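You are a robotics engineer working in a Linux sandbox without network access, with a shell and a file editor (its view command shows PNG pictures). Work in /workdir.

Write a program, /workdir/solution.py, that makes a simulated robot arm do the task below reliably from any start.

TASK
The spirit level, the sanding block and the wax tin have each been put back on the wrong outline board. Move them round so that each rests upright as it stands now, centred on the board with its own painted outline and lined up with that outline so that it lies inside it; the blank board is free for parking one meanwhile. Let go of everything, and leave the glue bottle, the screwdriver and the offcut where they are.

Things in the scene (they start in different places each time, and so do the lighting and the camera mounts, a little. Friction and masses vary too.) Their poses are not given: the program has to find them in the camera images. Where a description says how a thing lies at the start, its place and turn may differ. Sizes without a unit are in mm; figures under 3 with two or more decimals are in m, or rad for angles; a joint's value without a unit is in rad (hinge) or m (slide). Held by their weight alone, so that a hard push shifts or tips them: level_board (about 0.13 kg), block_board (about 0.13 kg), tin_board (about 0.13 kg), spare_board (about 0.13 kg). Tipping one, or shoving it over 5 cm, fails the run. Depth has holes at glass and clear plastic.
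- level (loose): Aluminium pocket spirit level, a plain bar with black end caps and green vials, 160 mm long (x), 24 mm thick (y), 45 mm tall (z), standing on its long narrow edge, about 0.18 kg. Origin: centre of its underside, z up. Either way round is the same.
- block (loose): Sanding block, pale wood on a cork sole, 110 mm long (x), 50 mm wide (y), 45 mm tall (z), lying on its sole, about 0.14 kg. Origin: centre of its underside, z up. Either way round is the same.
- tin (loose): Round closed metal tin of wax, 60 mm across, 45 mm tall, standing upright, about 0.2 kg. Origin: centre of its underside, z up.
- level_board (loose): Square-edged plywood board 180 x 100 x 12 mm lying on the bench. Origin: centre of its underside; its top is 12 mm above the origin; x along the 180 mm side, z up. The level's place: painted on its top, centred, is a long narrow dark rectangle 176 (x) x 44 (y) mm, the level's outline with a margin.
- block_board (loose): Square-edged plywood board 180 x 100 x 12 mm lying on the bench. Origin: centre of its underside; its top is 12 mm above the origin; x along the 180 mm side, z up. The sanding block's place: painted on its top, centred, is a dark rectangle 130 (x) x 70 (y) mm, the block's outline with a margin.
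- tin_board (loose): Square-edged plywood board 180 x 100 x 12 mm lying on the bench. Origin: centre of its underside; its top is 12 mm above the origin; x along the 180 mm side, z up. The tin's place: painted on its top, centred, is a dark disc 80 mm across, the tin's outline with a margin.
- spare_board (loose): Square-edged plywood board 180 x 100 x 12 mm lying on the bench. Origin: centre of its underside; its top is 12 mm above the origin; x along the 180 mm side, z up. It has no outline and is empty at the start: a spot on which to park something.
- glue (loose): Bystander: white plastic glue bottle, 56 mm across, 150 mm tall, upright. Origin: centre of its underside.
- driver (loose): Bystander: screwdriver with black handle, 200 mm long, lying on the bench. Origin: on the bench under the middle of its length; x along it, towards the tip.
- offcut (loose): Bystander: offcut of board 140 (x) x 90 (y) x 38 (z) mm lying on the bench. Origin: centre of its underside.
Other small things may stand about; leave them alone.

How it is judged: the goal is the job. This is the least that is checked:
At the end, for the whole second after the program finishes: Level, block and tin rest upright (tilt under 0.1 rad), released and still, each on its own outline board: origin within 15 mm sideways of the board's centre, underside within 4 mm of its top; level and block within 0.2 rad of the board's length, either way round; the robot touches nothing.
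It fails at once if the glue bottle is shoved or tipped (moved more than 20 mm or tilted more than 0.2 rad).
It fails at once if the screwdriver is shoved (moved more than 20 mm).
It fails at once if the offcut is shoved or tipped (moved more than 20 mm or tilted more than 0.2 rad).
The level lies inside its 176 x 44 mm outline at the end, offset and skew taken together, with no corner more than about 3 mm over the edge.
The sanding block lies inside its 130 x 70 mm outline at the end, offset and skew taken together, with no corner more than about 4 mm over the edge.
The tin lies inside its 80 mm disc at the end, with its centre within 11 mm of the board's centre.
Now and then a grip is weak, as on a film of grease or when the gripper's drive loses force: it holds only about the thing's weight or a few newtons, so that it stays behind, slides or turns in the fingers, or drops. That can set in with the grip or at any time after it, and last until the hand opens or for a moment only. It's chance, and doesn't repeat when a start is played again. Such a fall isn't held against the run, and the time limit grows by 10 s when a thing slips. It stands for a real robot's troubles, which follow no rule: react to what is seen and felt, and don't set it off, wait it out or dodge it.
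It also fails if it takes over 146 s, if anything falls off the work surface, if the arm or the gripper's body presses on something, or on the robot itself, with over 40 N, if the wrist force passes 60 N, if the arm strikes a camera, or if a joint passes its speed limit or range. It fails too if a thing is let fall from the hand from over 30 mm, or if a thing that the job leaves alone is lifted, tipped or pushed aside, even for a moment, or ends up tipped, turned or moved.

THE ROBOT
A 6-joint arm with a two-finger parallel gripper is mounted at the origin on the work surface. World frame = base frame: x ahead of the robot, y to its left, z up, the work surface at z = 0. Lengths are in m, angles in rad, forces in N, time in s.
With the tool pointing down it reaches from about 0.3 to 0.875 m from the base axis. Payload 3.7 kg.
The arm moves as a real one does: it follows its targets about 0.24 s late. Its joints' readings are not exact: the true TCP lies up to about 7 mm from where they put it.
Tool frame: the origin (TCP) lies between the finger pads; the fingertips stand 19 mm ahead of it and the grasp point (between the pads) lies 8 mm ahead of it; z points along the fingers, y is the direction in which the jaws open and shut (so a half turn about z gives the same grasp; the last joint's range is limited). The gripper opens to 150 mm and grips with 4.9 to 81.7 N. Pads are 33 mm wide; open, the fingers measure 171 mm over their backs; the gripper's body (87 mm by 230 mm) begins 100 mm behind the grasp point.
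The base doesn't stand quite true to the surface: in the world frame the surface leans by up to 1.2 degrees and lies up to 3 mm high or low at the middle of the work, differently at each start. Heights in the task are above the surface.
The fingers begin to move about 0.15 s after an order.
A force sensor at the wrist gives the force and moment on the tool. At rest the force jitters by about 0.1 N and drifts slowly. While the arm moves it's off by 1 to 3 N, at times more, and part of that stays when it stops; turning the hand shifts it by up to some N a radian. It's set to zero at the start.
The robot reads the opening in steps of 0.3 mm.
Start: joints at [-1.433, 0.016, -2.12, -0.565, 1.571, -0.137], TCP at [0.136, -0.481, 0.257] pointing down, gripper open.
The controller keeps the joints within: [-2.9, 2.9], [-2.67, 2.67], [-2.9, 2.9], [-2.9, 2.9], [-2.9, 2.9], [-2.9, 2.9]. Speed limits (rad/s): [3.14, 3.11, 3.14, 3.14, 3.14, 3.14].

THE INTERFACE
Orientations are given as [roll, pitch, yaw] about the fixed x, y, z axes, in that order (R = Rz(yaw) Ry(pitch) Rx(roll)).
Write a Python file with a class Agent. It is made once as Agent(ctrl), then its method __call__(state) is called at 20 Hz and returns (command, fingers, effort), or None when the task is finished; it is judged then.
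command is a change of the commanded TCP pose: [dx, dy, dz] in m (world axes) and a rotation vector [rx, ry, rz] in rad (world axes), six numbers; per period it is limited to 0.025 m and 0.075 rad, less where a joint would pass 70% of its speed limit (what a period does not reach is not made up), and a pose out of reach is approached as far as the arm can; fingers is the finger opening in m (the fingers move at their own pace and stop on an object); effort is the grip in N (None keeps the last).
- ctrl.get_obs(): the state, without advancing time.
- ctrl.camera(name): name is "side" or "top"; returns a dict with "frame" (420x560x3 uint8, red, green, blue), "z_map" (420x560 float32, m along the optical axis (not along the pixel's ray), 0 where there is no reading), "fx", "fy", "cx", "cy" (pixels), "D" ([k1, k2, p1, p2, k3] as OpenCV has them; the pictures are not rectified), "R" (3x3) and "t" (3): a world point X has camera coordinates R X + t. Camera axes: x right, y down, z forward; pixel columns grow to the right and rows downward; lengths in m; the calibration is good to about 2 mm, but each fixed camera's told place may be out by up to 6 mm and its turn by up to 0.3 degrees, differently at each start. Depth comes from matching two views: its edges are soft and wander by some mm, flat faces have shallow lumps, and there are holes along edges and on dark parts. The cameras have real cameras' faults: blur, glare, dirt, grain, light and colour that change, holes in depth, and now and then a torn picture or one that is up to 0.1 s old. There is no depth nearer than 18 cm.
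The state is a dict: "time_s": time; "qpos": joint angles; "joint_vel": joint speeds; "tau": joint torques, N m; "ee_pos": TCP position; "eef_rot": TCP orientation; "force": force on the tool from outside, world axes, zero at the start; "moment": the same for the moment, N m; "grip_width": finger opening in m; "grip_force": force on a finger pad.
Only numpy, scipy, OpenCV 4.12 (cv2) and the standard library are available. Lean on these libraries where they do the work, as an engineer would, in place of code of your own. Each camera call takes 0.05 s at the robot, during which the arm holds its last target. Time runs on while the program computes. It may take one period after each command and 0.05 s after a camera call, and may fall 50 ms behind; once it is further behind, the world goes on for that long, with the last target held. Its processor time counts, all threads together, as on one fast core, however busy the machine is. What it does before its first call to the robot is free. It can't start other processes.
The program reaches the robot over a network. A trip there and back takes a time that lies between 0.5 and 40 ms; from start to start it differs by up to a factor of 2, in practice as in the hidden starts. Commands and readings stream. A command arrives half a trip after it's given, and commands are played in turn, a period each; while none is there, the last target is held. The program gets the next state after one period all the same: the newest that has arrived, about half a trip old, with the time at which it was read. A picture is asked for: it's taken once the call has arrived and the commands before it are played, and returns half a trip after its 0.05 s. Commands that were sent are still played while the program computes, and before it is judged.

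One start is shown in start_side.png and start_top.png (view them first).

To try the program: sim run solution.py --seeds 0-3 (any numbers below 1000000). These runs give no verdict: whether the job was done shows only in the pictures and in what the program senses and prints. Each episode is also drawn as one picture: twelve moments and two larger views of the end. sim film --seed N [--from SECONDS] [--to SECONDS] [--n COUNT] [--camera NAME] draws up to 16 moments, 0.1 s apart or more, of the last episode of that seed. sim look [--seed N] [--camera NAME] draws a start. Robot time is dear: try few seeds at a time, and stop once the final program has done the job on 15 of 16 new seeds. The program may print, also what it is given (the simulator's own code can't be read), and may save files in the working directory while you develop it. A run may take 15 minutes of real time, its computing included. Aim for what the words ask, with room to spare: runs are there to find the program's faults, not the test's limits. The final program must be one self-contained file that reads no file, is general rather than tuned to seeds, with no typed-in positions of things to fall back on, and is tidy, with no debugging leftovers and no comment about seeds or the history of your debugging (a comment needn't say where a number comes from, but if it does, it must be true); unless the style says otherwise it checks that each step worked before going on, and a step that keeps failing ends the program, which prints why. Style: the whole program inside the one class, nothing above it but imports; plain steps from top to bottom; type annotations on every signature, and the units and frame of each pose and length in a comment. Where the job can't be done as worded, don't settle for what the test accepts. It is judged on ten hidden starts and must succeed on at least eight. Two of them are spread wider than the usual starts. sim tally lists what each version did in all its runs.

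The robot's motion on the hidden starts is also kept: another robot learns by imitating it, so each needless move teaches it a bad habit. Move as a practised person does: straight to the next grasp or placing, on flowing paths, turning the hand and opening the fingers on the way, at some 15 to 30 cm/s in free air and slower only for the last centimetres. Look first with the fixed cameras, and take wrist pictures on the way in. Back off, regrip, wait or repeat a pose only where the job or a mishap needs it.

View /workdir/start_side.png

View /workdir/start_top.png

```bash
cd /workdir; ls -la; sim --help; sim run --help; sim look --help; nproc; python3 -c "import cv2,scipy,numpy;print(cv2.__version__,scipy.__version__,numpy.__version__)"
```

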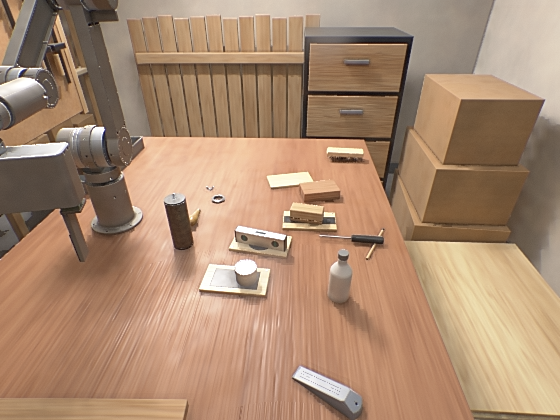

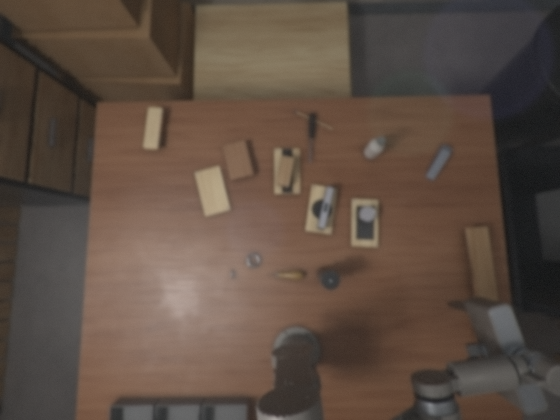

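```text
total 576
drwxr-xr-x  3 agent agent   4096 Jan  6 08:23 .
drwxr-xr-x 23 root  root    4096 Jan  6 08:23 ..
drwxr-xr-x  2 agent agent   4096 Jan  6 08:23 pics
-rw-r--r--  1 agent agent 324347 Jan  1  1970 start_side.png
-rw-r--r--  1 agent agent 249206 Jan  1  1970 start_top.png
usage: sim [-h] {run,look,film,tally} ...

positional arguments:
  {run,look,film,tally}

options:
  -h, --help            show this help message and exit
usage: sim run [-h] [--seeds SEEDS] [--film] program

positional arguments:
  program

options:
  -h, --help     show this help message and exit
  --seeds SEEDS
  --film
usage: sim look [-h] [--seed SEED] [--camera CAMERA]

options:
  -h, --help       show this help message and exit
  --seed SEED
  --camera CAMERA
4
4.12.0 1.16.1 2.3.5
```

```bash
cd /workdir; mkdir -p data; cat > dump.py <<'E'
import numpy as np, pickle, time, os
class Agent:
    def __init__(self, ctrl):
        self.ctrl=ctrl
    def __call__(self, s):
        d={'s':s,'top':[],'side':[]}
        for i in range(5):
            for c in ('top','side'):
                d[c].append(self.ctrl.camera(c))
        k=0
        while os.path.exists(f'data/d{k}.pkl'): k+=1
        pickle.dump(d,open(f'data/d{k}.pkl','wb'))
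        print(k,os.getcwd(),s, self.ctrl.get_obs()['time_s'])
        for c in ('top','side'):
            print({k:v for k,v in d[c][0].items() if k not in('frame','z_map')})
        return None
E
time sim run dump.py --seeds 0-0; ls data pics; sim film --help; sim tally
```

```text
seed 0: ran (1.93 s)
  peaks (forces smoothed over 0.04 s; joint_speed as a share of its limit): {'wrist_N': 0.02, 'joint_speed': 0.0}
  printed:
    0 /workdir {'time_s': 0.0, 'qpos': array([-1.43280507,  0.01639384, -2.12046379, -0.56427292,  1.57080294,
           -0.136816  ]), 'joint_vel': array([ 0.00202429, -0.00090455, -0.00364727, -0.00204543, -0.00302883,
           -0.00018162]), 'tau': array([ -0.02545592, -16.84768786,  16.91561126,  -4.8354943 ,
            -0.01931911,   0.02117268]), 'ee_pos': array([ 0.13562413, -0.48070826,  0.2567669 ]), 'eef_rot': array([-3.14134218e+00,  1.77077729e-03, -1.29598885e+00]), 'force': array([0., 0., 0.]), 'moment': array([-2.87080981e-05, -4.03932112e-04,  2.44342735e-04]), 'grip_force': 0.0, 'grip_width': 0.149894} 0.625
    {'fx': 308.14000000000004, 'fy': 308.14000000000004, 'cx': 287.40999999999997, 'cy': 203.26999999999998, 'D': array([0., 0., 0., 0., 0.]), 'R': array([[-0.00732217, -0.99993066, -0.00922297],
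           [-0.98906762,  0.00860044, -0.14721165],
           [ 0.14728077,  0.00804423, -0.98906201]]), 't': array([0.00915156, 0.5636125 , 1.10232604])}
    {'fx': 344.40875, 'fy': 343.95374999999996, 'cx': 277.53999999999996, 'cy': 210.83, 'D': array([-0.04968,  0.05976, -0.0006 ,  0.00123, -0.02101]), 'R': array([[ 0.99619236,  0.08679   ,  0.00826354],
           [ 0.05436687, -0.54432989, -0.83710765],
           [-0.06815448,  0.8343695 , -0.54697578]]), 't': array([-0.5635321 ,  0.01029742,  1.19514516])}
1 run
data:
d0.pkl

pics:
usage: sim film [-h] [--seed SEED] [--from START] [--to STOP] [--n N]
                [--camera CAMERA]

options:
  -h, --help       show this help message and exit
  --seed SEED
  --from START
  --to STOP
  --n N
  --camera CAMERA
version 1, dump.py: 1 runs, on seeds 0; peak wrist force 0 N, highest fall 0 mm, largest shift of a thing to be left alone 0 mm
The program as it stands hasn't run.

real	0m5.702s
user	0m0.029s
sys	0m0.000s
```

```bash
cd /workdir; sed -i '/^        for c in (.top.,.side.):$/,+1d; s/print(k,os.getcwd.*/print(k)/' dump.py; cat dump.py; for s in 1 2 3 4 5 6 7 8 9 10 11; do sim run dump.py --seeds $s-$s | tr '\n' ' '; echo; done; ls data pics
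```

```text
import numpy as np, pickle, time, os
class Agent:
    def __init__(self, ctrl):
        self.ctrl=ctrl
    def __call__(self, s):
        d={'s':s,'top':[],'side':[]}
        for i in range(5):
            for c in ('top','side'):
                d[c].append(self.ctrl.camera(c))
        k=0
        while os.path.exists(f'data/d{k}.pkl'): k+=1
        pickle.dump(d,open(f'data/d{k}.pkl','wb'))
        print(k)
        return None
seed 1: ran (1.9 s)   peaks (forces smoothed over 0.04 s; joint_speed as a share of its limit): {'wrist_N': 0.03, 'joint_speed': 0.0}   printed:     1 1 run 
seed 2: ran (1.9 s)   peaks (forces smoothed over 0.04 s; joint_speed as a share of its limit): {'wrist_N': 0.03, 'joint_speed': 0.0}   printed:     2 1 run 
seed 3: ran (1.93 s)   peaks (forces smoothed over 0.04 s; joint_speed as a share of its limit): {'wrist_N': 0.02, 'joint_speed': 0.0}   printed:     3 1 run 
seed 4: ran (1.95 s)   peaks (forces smoothed over 0.04 s; joint_speed as a share of its limit): {'wrist_N': 0.02, 'joint_speed': 0.0}   printed:     4 1 run 
seed 5: ran (1.92 s)   peaks (forces smoothed over 0.04 s; joint_speed as a share of its limit): {'wrist_N': 0.03, 'joint_speed': 0.0}   printed:     5 1 run 
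seed 6: ran (1.92 s)   peaks (forces smoothed over 0.04 s; joint_speed as a share of its limit): {'wrist_N': 0.03, 'joint_speed': 0.0}   printed:     6 1 run 
seed 7: ran (1.89 s)   peaks (forces smoothed over 0.04 s; joint_speed as a share of its limit): {'wrist_N': 0.04, 'joint_speed': 0.0}   printed:     7 1 run 
seed 8: ran (1.92 s)   peaks (forces smoothed over 0.04 s; joint_speed as a share of its limit): {'wrist_N': 0.04, 'joint_speed': 0.0}   printed:     8 1 run 
seed 9: ran (1.9 s)   peaks (forces smoothed over 0.04 s; joint_speed as a share of its limit): {'wrist_N': 0.02, 'joint_speed': 0.0}   printed:     9 1 run 
seed 10: ran (1.9 s)   peaks (forces smoothed over 0.04 s; joint_speed as a share of its limit): {'wrist_N': 0.04, 'joint_speed': 0.0}   printed:     10 1 run 
seed 11: ran (1.95 s)   peaks (forces smoothed over 0.04 s; joint_speed as a share of its limit): {'wrist_N': 0.03, 'joint_speed': 0.0}   printed:     11 1 run 
data:
d0.pkl
d1.pkl
d10.pkl
d11.pkl
d2.pkl
d3.pkl
d4.pkl
d5.pkl
d6.pkl
d7.pkl
d8.pkl
d9.pkl

pics:
```

```bash
cd /workdir; cat > v1.py <<'E'
import pickle,cv2,numpy as np
for c in ('top','side'):
    ims=[pickle.load(open(f'data/d{k}.pkl','rb'))[c][0]['frame'][...,::-1] for k in range(12)]
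    cv2.imwrite(f'm_{c}.png',np.vstack([np.hstack(ims[i*3:i*3+3]) for i in range(4)]))
E
python3 v1.py
```

View /workdir/m_top.png

View /workdir/m_side.png

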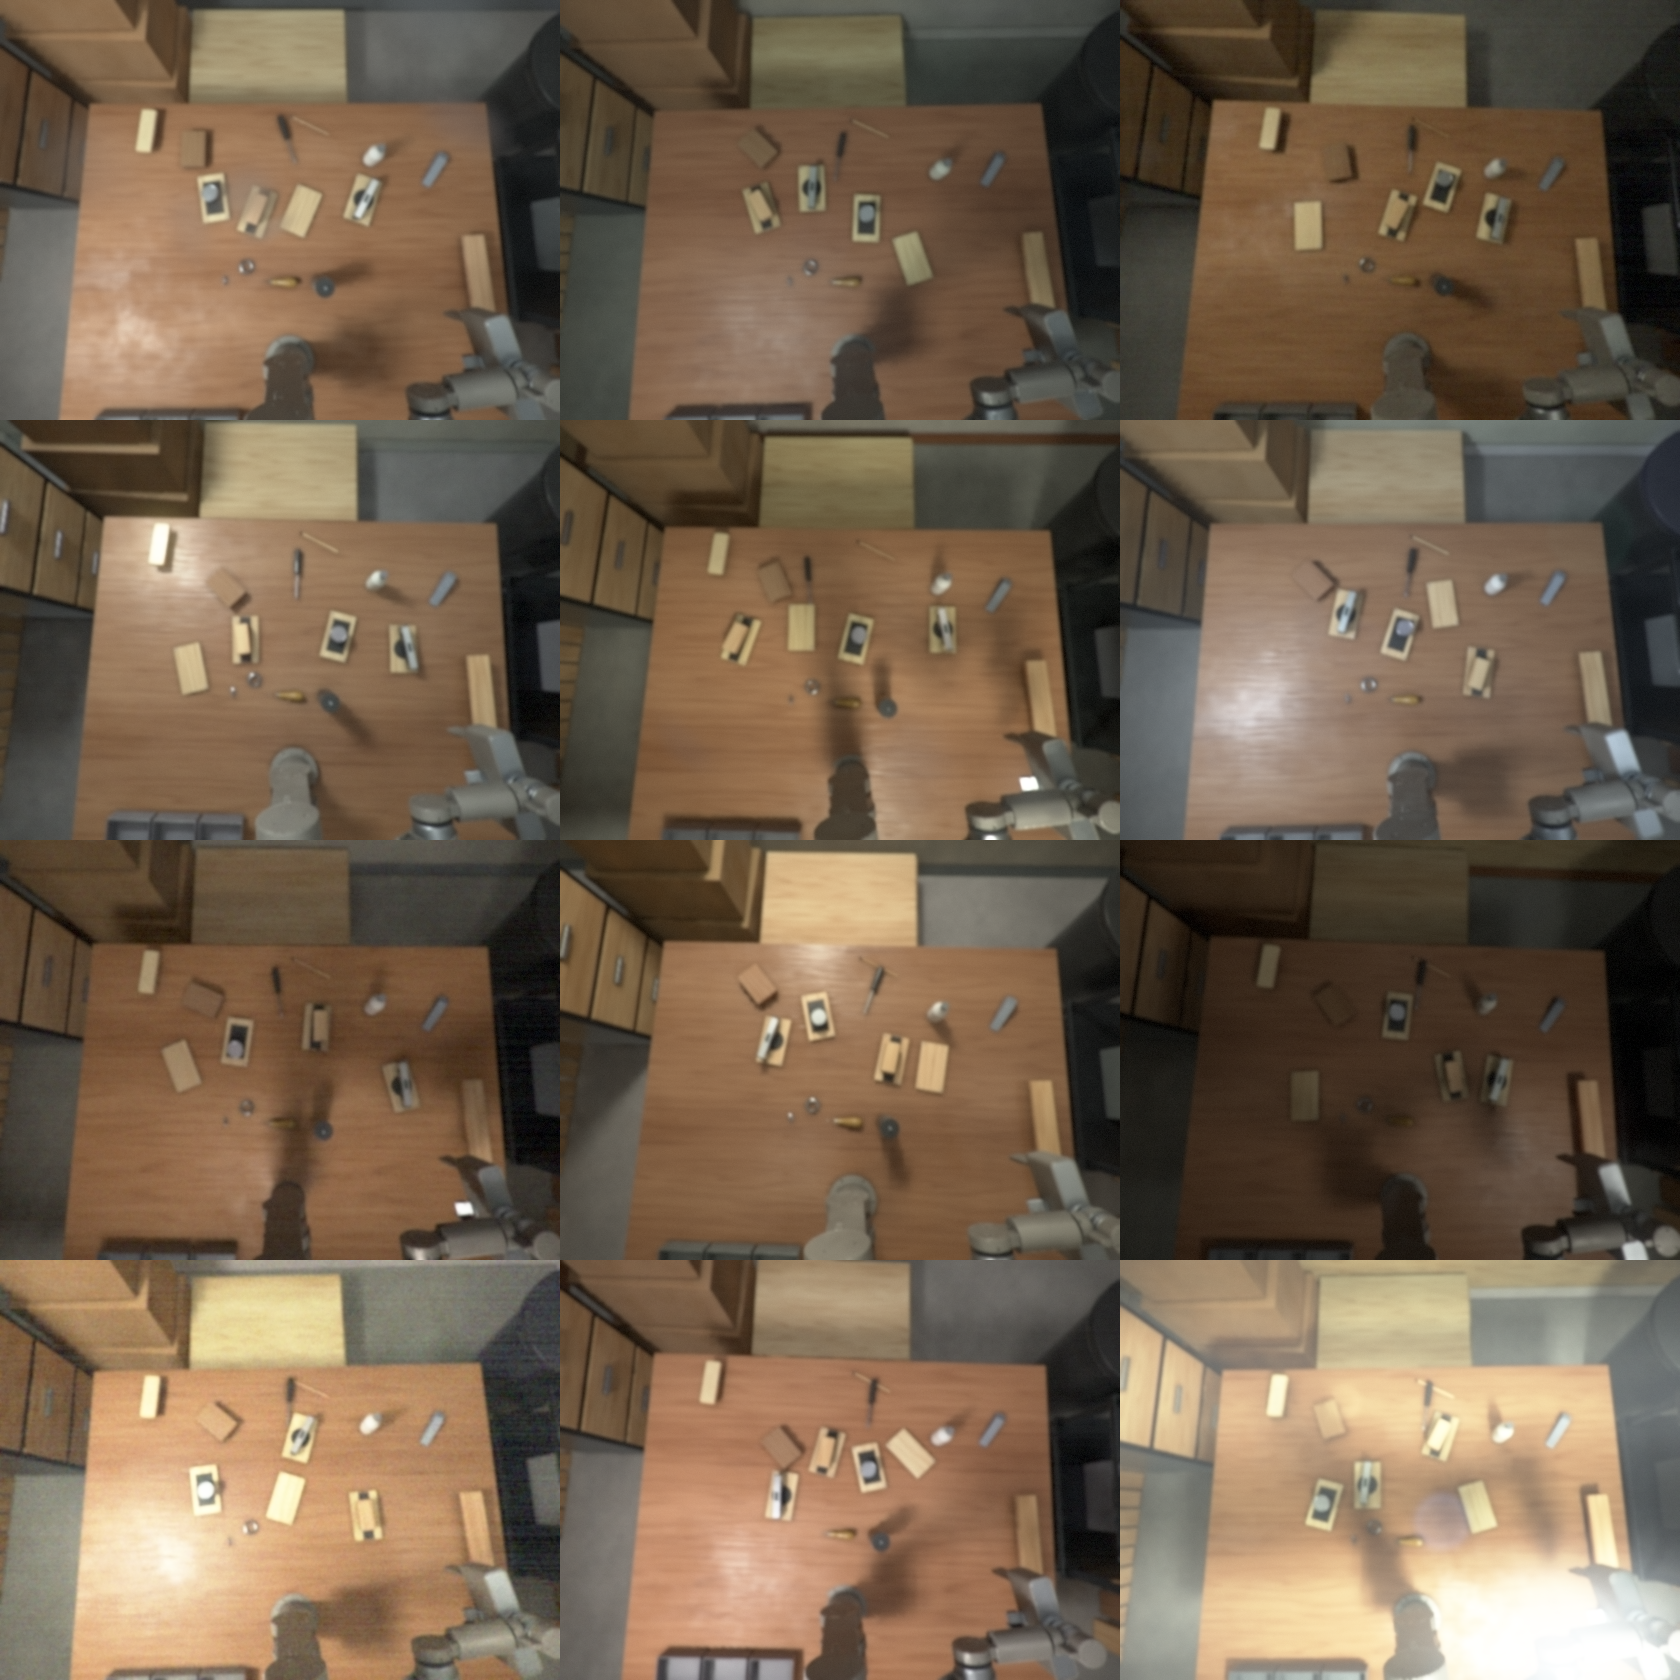

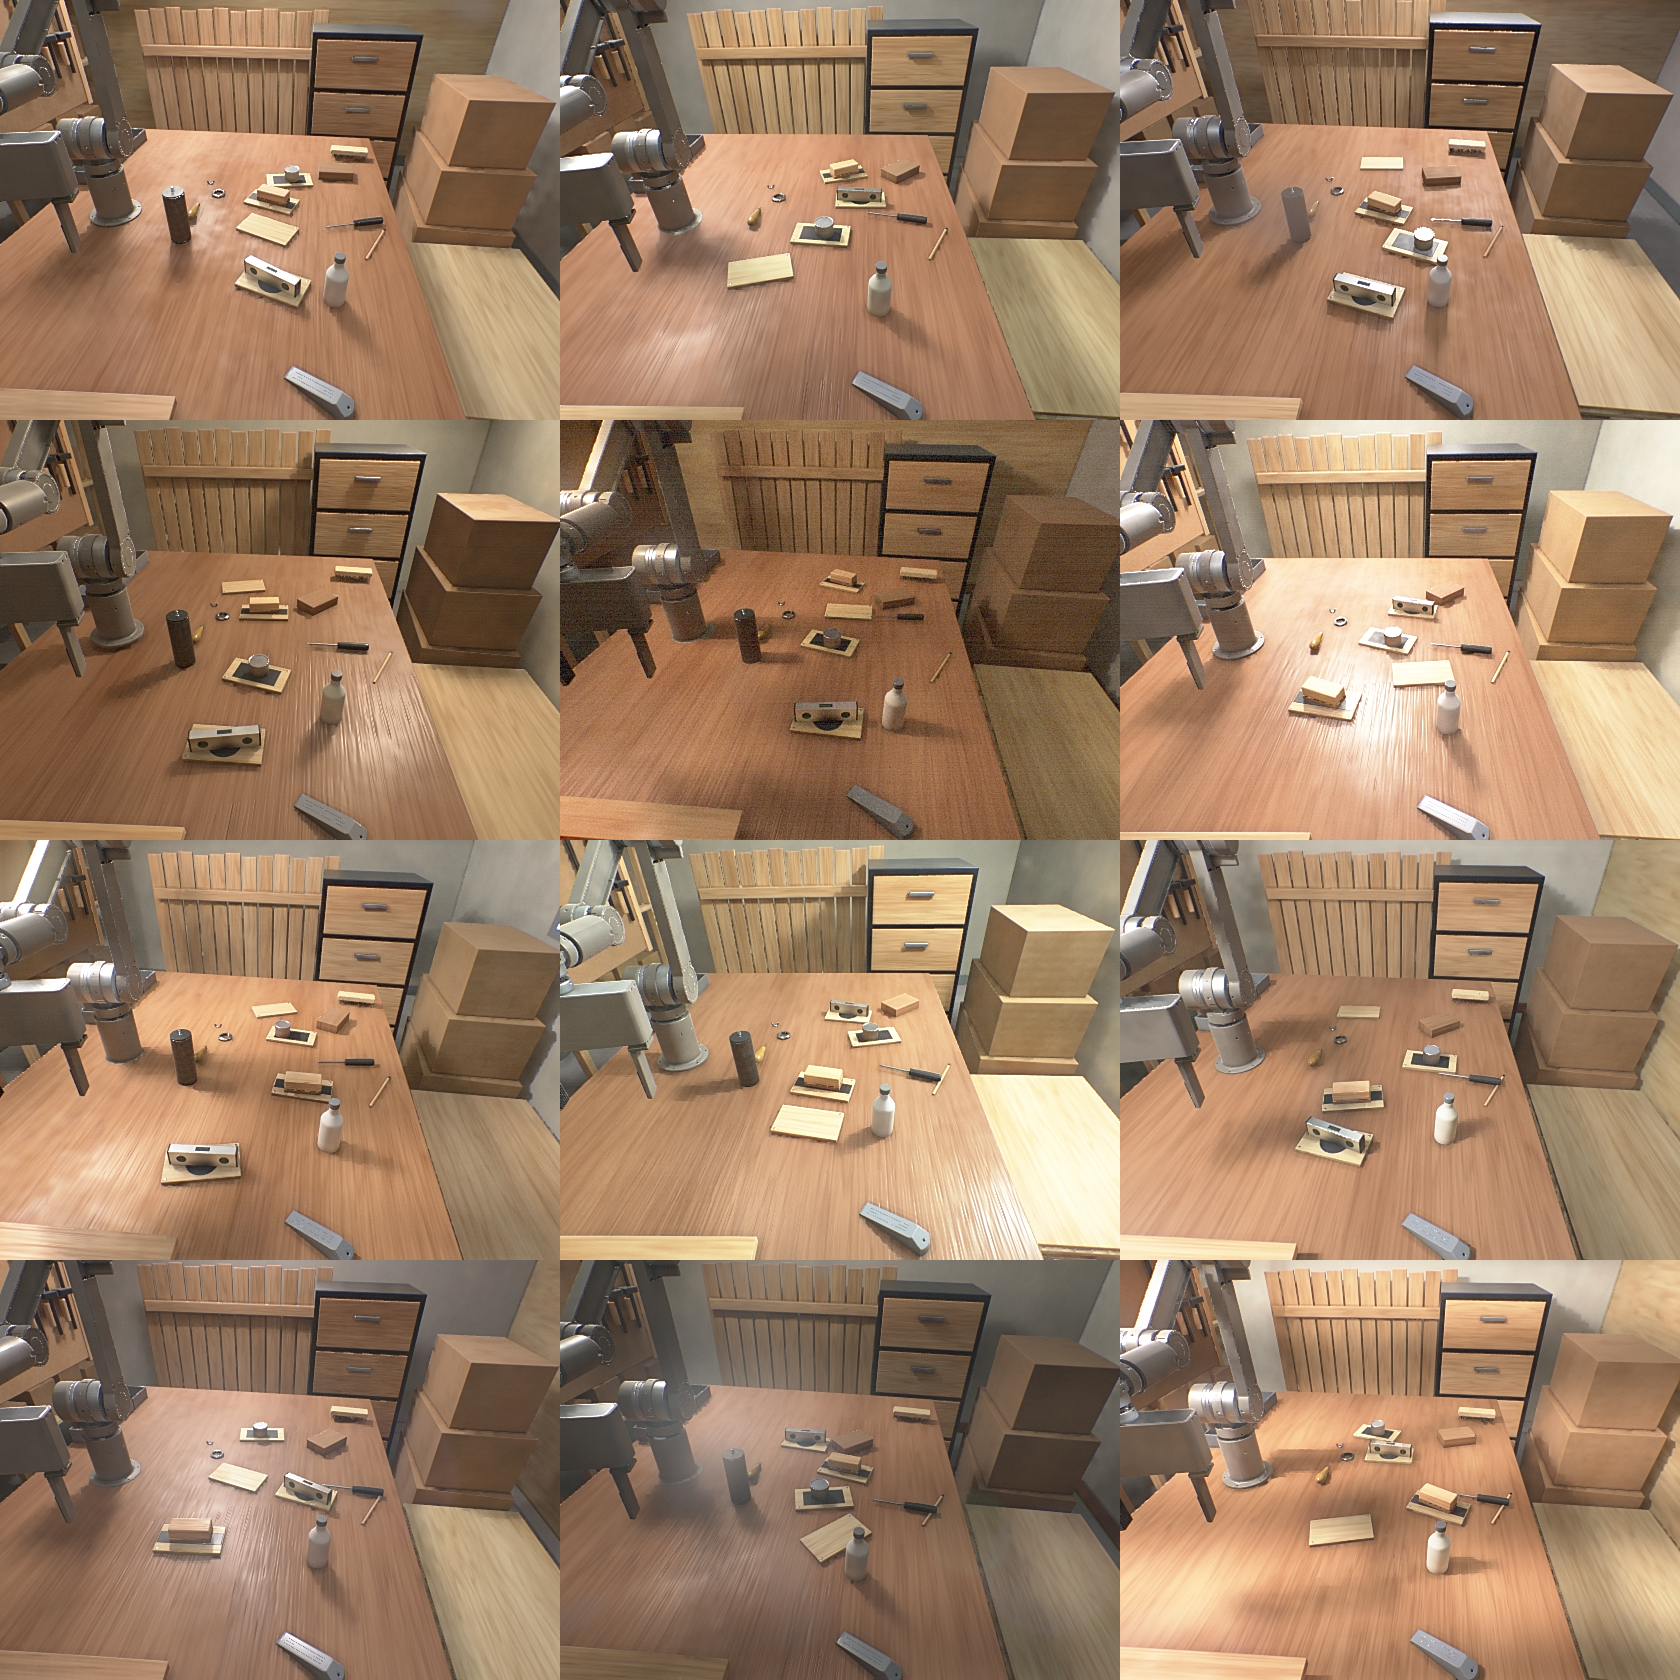

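```bash
cd /workdir; cat > lib.py <<'E'
import pickle,cv2,numpy as np
def load(k): return pickle.load(open(f'data/d{k}.pkl','rb'))
def Kof(c): return np.array([[c['fx'],0,c['cx']],[0,c['fy'],c['cy']],[0,0,1]])
def cloud(c,z=None):
    z=c['z_map'] if z is None else z
    u,v=np.meshgrid(np.arange(560.),np.arange(420.))
    n=cv2.undistortPoints(np.stack([u,v],-1).reshape(-1,1,2),Kof(c),c['D']).reshape(420,560,2)
    P=np.dstack([n*z[...,None],z])
    return (P-c['t'])@c['R']
def plane(P,z):
    m=(z>0)&(P[...,0]>.2)&(P[...,0]<.9)&(abs(P[...,1])<.55)&(abs(P[...,2])<.04)
    p=P[m];A=np.c_[p[:,:2],np.ones(len(p))];w=np.ones(len(p),bool)
    for th in(.015,.008,.005,.004,.004):
        co=np.linalg.lstsq(A[w],p[w,2],rcond=None)[0];r=p[:,2]-A@co;w=abs(r)<th
    return co,r[w].std()
E
cat > v2.py <<'E'
from lib import *
import sys
rows=[]
for k in (0,4,11):
    d=load(k)
    for c,(x0,x1,y0,y1) in (('top',(160,440,100,310)),('side',(140,420,130,340))):
        z=d[c][0]['z_map'];zs=np.array([f['z_map'] for f in d[c]]);zs[zs==0]=np.nan
        zm=np.nan_to_num(np.nanmedian(zs,0))
        r=[np.mean([f['frame'] for f in d[c]],0).astype(np.uint8)[...,::-1]]
        for zz in (z,zm):
            P=cloud(d[c][0],zz);co,sd=plane(P,zz);print(k,c,co.round(4),sd.round(4),(-d[c][0]['R'].T@d[c][0]['t']).round(3))
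            h=P[...,2]-P[...,0]*co[0]-P[...,1]*co[1]-co[2]
            im=cv2.applyColorMap(np.clip((h+.01)/.08*255,0,255).astype(np.uint8),cv2.COLORMAP_TURBO);im[zz==0]=0
            r.append(im)
        rows.append(np.hstack([cv2.resize(i[y0:y1,x0:x1],None,fx=2.2,fy=2.2,interpolation=cv2.INTER_NEAREST) for i in r]))
cv2.imwrite('a.png',np.vstack(rows[:4]));cv2.imwrite('b.png',np.vstack(rows[4:]))
E
python3 v2.py 2>/dev/null
```

View /workdir/a.png

```text
0 top [-0.0012  0.0125  0.0075] 0.0021 [ 0.395 -0.005  1.173]
0 top [-0.0014  0.0127  0.0073] 0.0019 [ 0.395 -0.005  1.173]
0 side [-0.0054  0.0141  0.0011] 0.0018 [ 0.642 -0.943  0.667]
0 side [-0.0056  0.0138  0.001 ] 0.0014 [ 0.642 -0.943  0.667]
4 top [-0.0137 -0.0037  0.0079] 0.0021 [0.392 0.01  1.2  ]
4 top [-0.0136 -0.0038  0.0075] 0.0019 [0.392 0.01  1.2  ]
4 side [-0.014  -0.      0.0108] 0.0019 [ 0.666 -0.946  0.709]
4 side [-0.0142 -0.0006  0.0107] 0.0015 [ 0.666 -0.946  0.709]
11 top [ 0.0033 -0.0077 -0.0036] 0.0022 [0.375 0.019 1.198]
11 top [ 0.004  -0.0076 -0.0041] 0.0019 [0.375 0.019 1.198]
11 side [ 0.007  -0.0043  0.0025] 0.0018 [ 0.643 -0.933  0.722]
11 side [ 0.0073 -0.0044  0.0023] 0.0015 [ 0.643 -0.933  0.722]
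```

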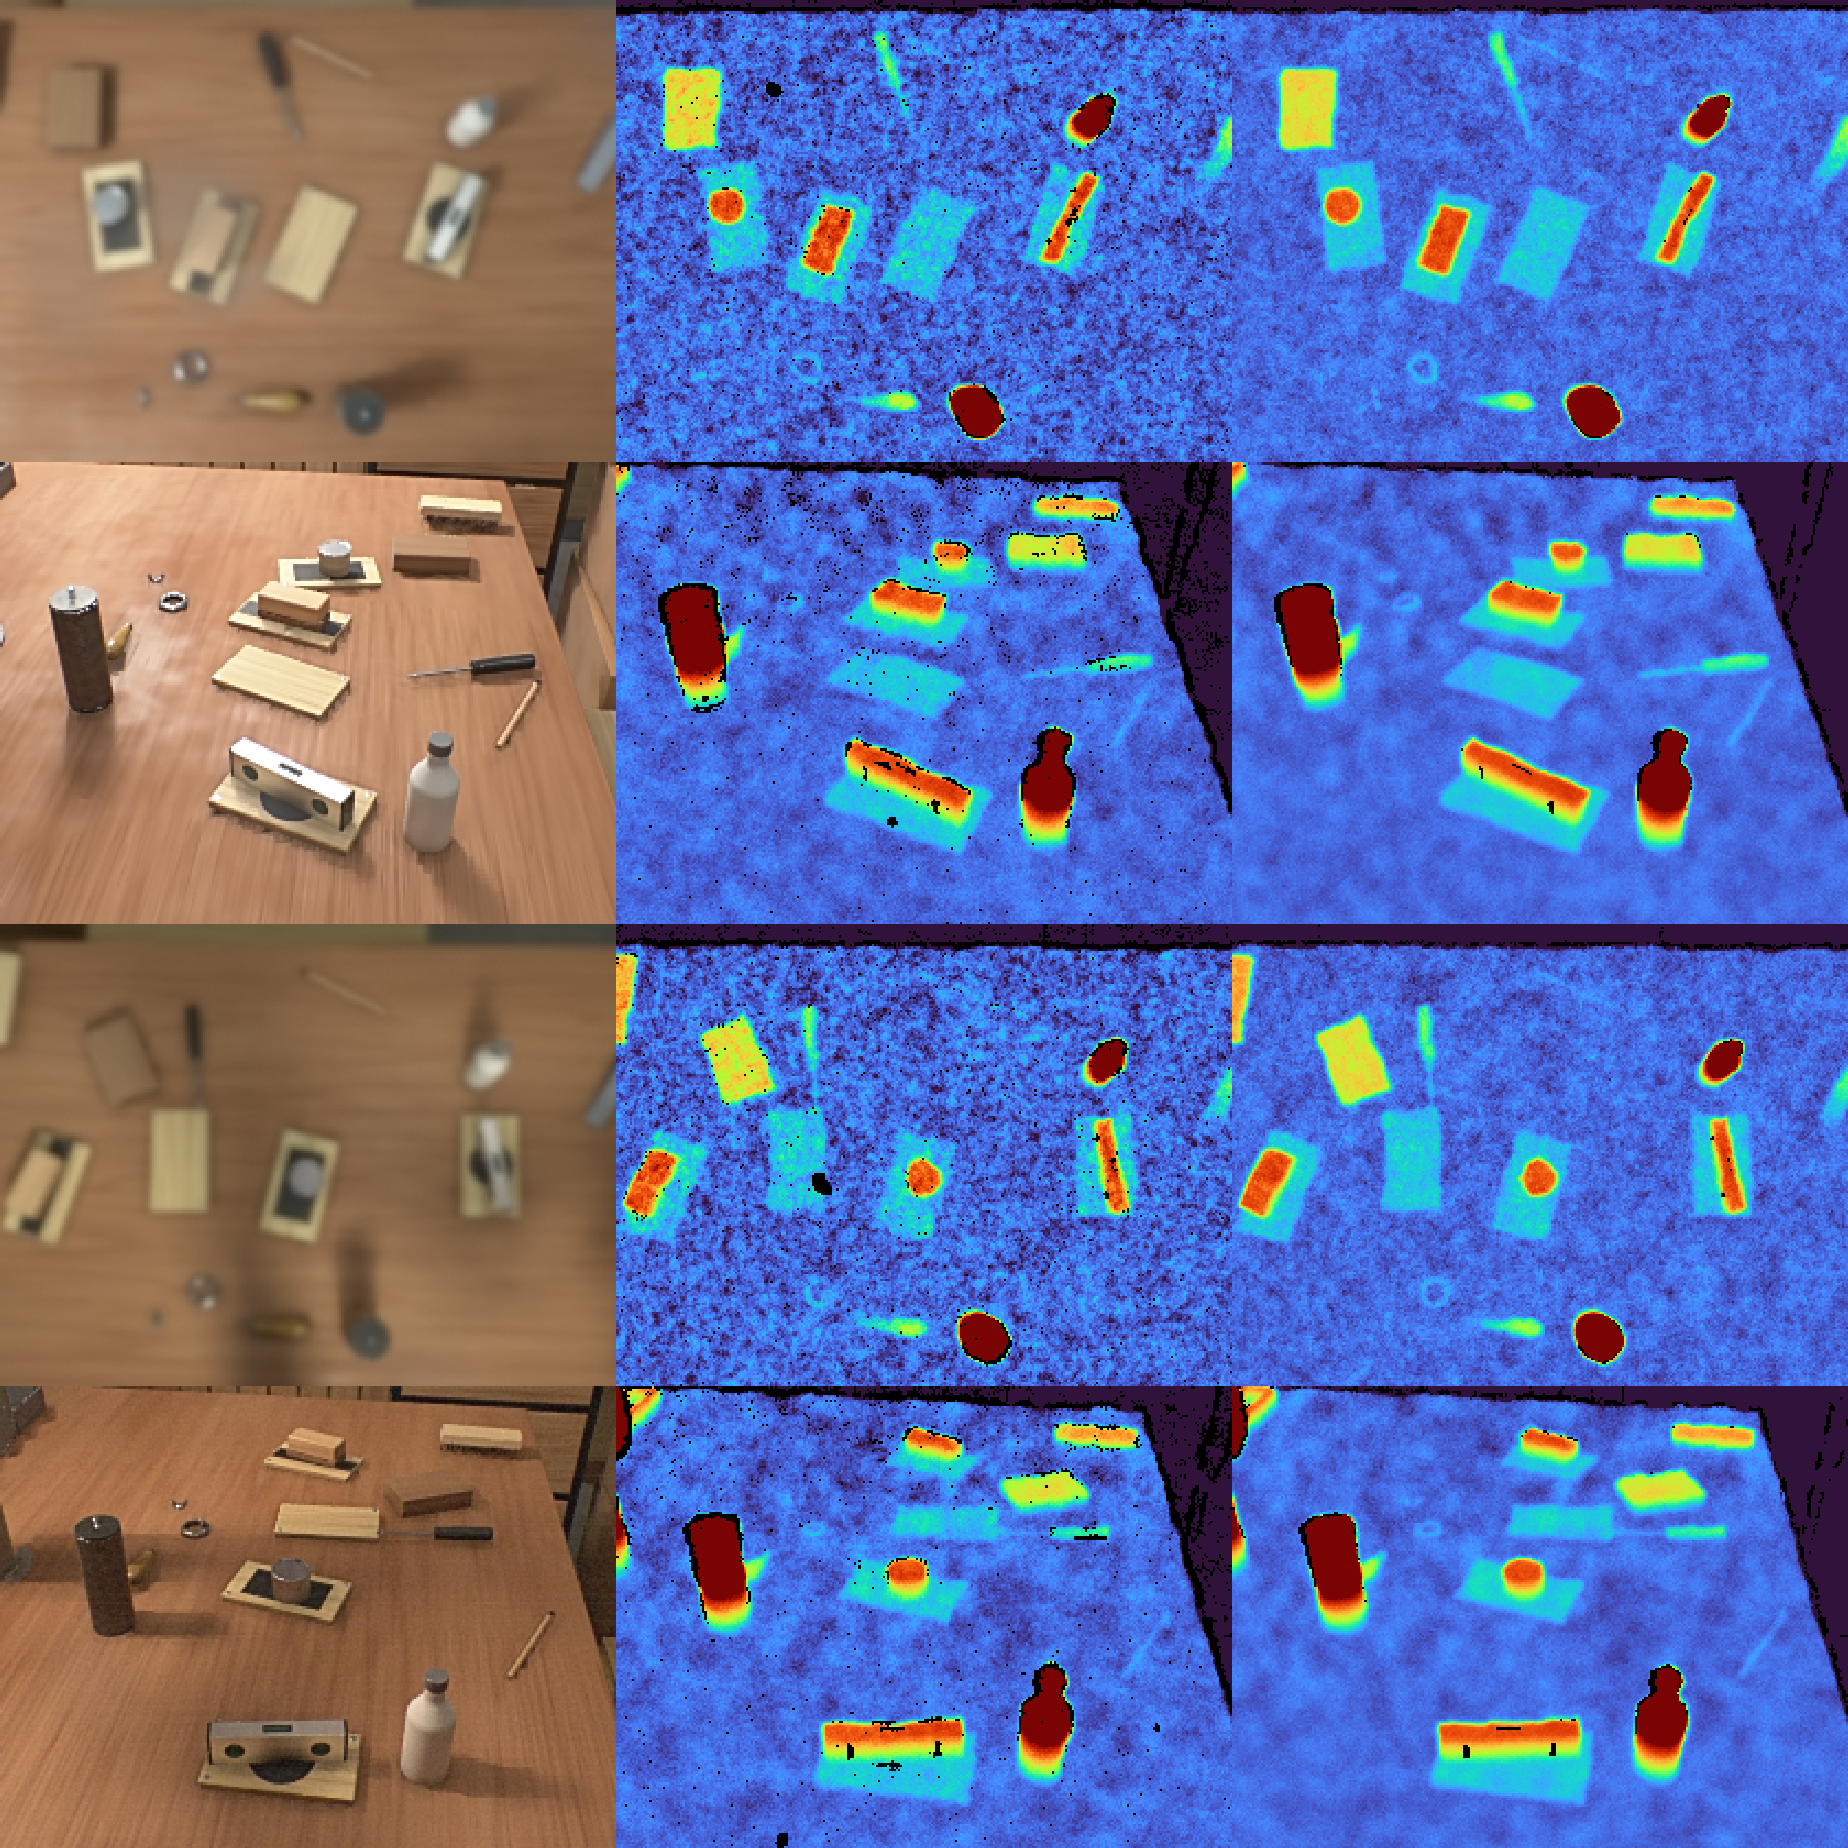

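```bash
cd /workdir; cat > v3.py <<'E'
from lib import *
import warnings;warnings.simplefilter('ignore')
np.set_printoptions(linewidth=220)
d=load(0)
for c,sl in (('top',(slice(204,212),slice(238,276))),('top',(slice(194,200),slice(348,386))),('side',(slice(255,300),slice(256,262)))):
    zs=np.array([f['z_map'] for f in d[c]]);zs[zs==0]=np.nan
    zm=np.nan_to_num(np.nanmedian(zs,0));P=cloud(d[c][0],zm);co,sd=plane(P,zm)
    h=P[...,2]-P[...,0]*co[0]-P[...,1]*co[1]-co[2];h[zm==0]=-.099
    a=(h[sl]*1000).round().astype(int);print(a if c=='top' else a.T)
rows=[]
for c in('top','side'):
  r=[]
  for k in (0,1,2):
    d=load(k);zs=np.array([f['z_map'] for f in d[c]]);zs[zs==0]=np.nan
    zm=np.nan_to_num(np.nanmean(zs,0));P=cloud(d[c][0],zm);co,sd=plane(P,zm)
    h=P[...,2]-P[...,0]*co[0]-P[...,1]*co[1]-co[2]
    print(c,'temporal',np.nanmedian(np.nanstd(zs,0,ddof=1)[150:300,150:400]))
    r.append(cv2.applyColorMap(np.clip((h+.008)/.024*255,0,255).astype(np.uint8),cv2.COLORMAP_TURBO))
  rows.append(np.hstack(r))
cv2.imwrite('a.png',np.vstack(rows))
E
python3 v3.py
```

View /workdir/a.png

```text
[[-1  0  2  0  1 -1  3  5 10 15 21 26 45 58 61 59 58 60 59 58 56 55 56 55 55 57 48 33 20 16 16 13 13 12 14 10  5  2]
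 [-2 -1 -1  2  3 -2  3  6 12 13 19 29 51 61 57 60 61 58 56 56 54 55 57 55 55 55 47 29 17 13 15 13 14 12 13 10  5  0]
 [-1  0  1  0  0 -3  4  8 14 12 19 35 50 56 59 56 61 56 56 57 56 58 58 57 54 48 39 23 16 14 13 15 14 13 11 11  5  0]
 [ 4  1  1  0 -1  0  4 10 12 14 22 42 52 58 57 56 59 56 57 55 58 57 58 55 51 44 27 21 15 14 15 14 14 14 12  5  3 -2]
 [ 1  1  0  0  1  3  6  9 12 17 26 42 53 55 55 57 55 58 57 56 59 58 59 57 50 38 23 14 14 13 13 15 16 14 11  4 -1  0]
 [-2 -2  2  1  1  5  8 12 10 17 33 46 56 56 57 58 57 58 58 55 60 59 59 55 43 31 22 15 14 14 14 15 15 14  9  3 -1  0]
 [-1  2  1  2  1  5  7 13 14 26 40 48 57 57 58 58 56 59 60 58 61 60 57 51 44 27 18  9 13 12 15 14 15 10  6  3  0 -1]
 [ 0  2  2  6  1  7 13 15 21 31 48 58 57 60 59 56 57 55 57 58 59 59 56 48 32 18 13 12 12 10 11  9 12  9  5  3  2  3]]
[[  3   2   3   8  13  14  14  15  13  10  13  15  14  15  21  34  49  54  55  56  59  57  52  42  31  16  15  13  13   9   5   2   0  -2  -3  -1  -2  -1]
 [  2   2   6   8  14  13  15  15  13  12  13  11  16  16  25  41  49  50  57  58 -99  60  51  39  25  20  15  12  10  10   7  -1  -1   0  -5  -5  -3   4]
 [  2   5   8   9  15  10  14  14  14  12  10  12  16  24  32  45  50  51  57  60  61  54  44  26  16  14  12  10  11  10   0   0  -3  -1  -3  -4   1   0]
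 [  2   3  11   9   9  13  12  15  12  11  12  11  15  22  43  54  56  55  53 -99  53  47  34  18  13  12  15  12  14   9   4   1   1   0  -4  -2  -3   4]
 [  2   2   6  11  10   9  15  12  12  12  12  18  18  33  49  55  55  56  57  51  48  32  25  14  14  15  14  12  12   6   4   1  -1   1   0   0   0   3]
 [  2   5   9  11  10  11  11  10  13  11  13  15  26  41  51  53  56  54 -99  46  43  26  19  15  11  11  12  12   8   6   0   1   1   1  -1   1   1   4]]
[[-3 -1  3 14 35 51 55 57 57 57 56 56 52 50 47 43 39 37 33 30 25 21 16 14 13 11 13 12 12 13 13 11 13 12 14 12  7  5  3  2  1  0  0  0  1]
 [-2 -2  0 11 27 47 55 57 57 57 57 56 54 52 49 45 42 37 35 31 27 23 18 15 13 12 12 12 13 12 13 14 13 13 14 13 10  7  5  2  0  0  0  1  0]
 [-4 -2  0  6 22 41 53 59 58 57 58 55 54 53 50 47 43 40 38 34 30 25 21 17 14 12 13 13 13 13 11 13 13 12 12 13 11  8  7  3  1  1  0  1  0]
 [-3 -3 -1  5 20 37 51 56 57 58 56 58 55 55 51 48 46 41 39 34 30 26 22 18 16 14 13 11 11 12 13 13 14 15 13 13 13 10  9  5  3  2  0  1  0]
 [-3 -2 -2  2 16 29 46 56 56 56 57 57 57 55 52 50 46 44 40 37 33 26 23 21 15 15 13 12 12 11 11 11 13 14 13 12 12 11 10  7  5  3  0  1  0]
 [-1 -1  0  2  9 26 46 54 57 57 57 56 56 56 53 51 48 47 42 39 34 30 27 22 18 15 11 12 11 12 12 11 13 13 13 12 12 11 11  8  6  2  0 -1 -1]]
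top temporal 0.0033116376
top temporal 0.003466398
top temporal 0.0034788507
side temporal 0.003013216
side temporal 0.0030513217
side temporal 0.0030020706
```

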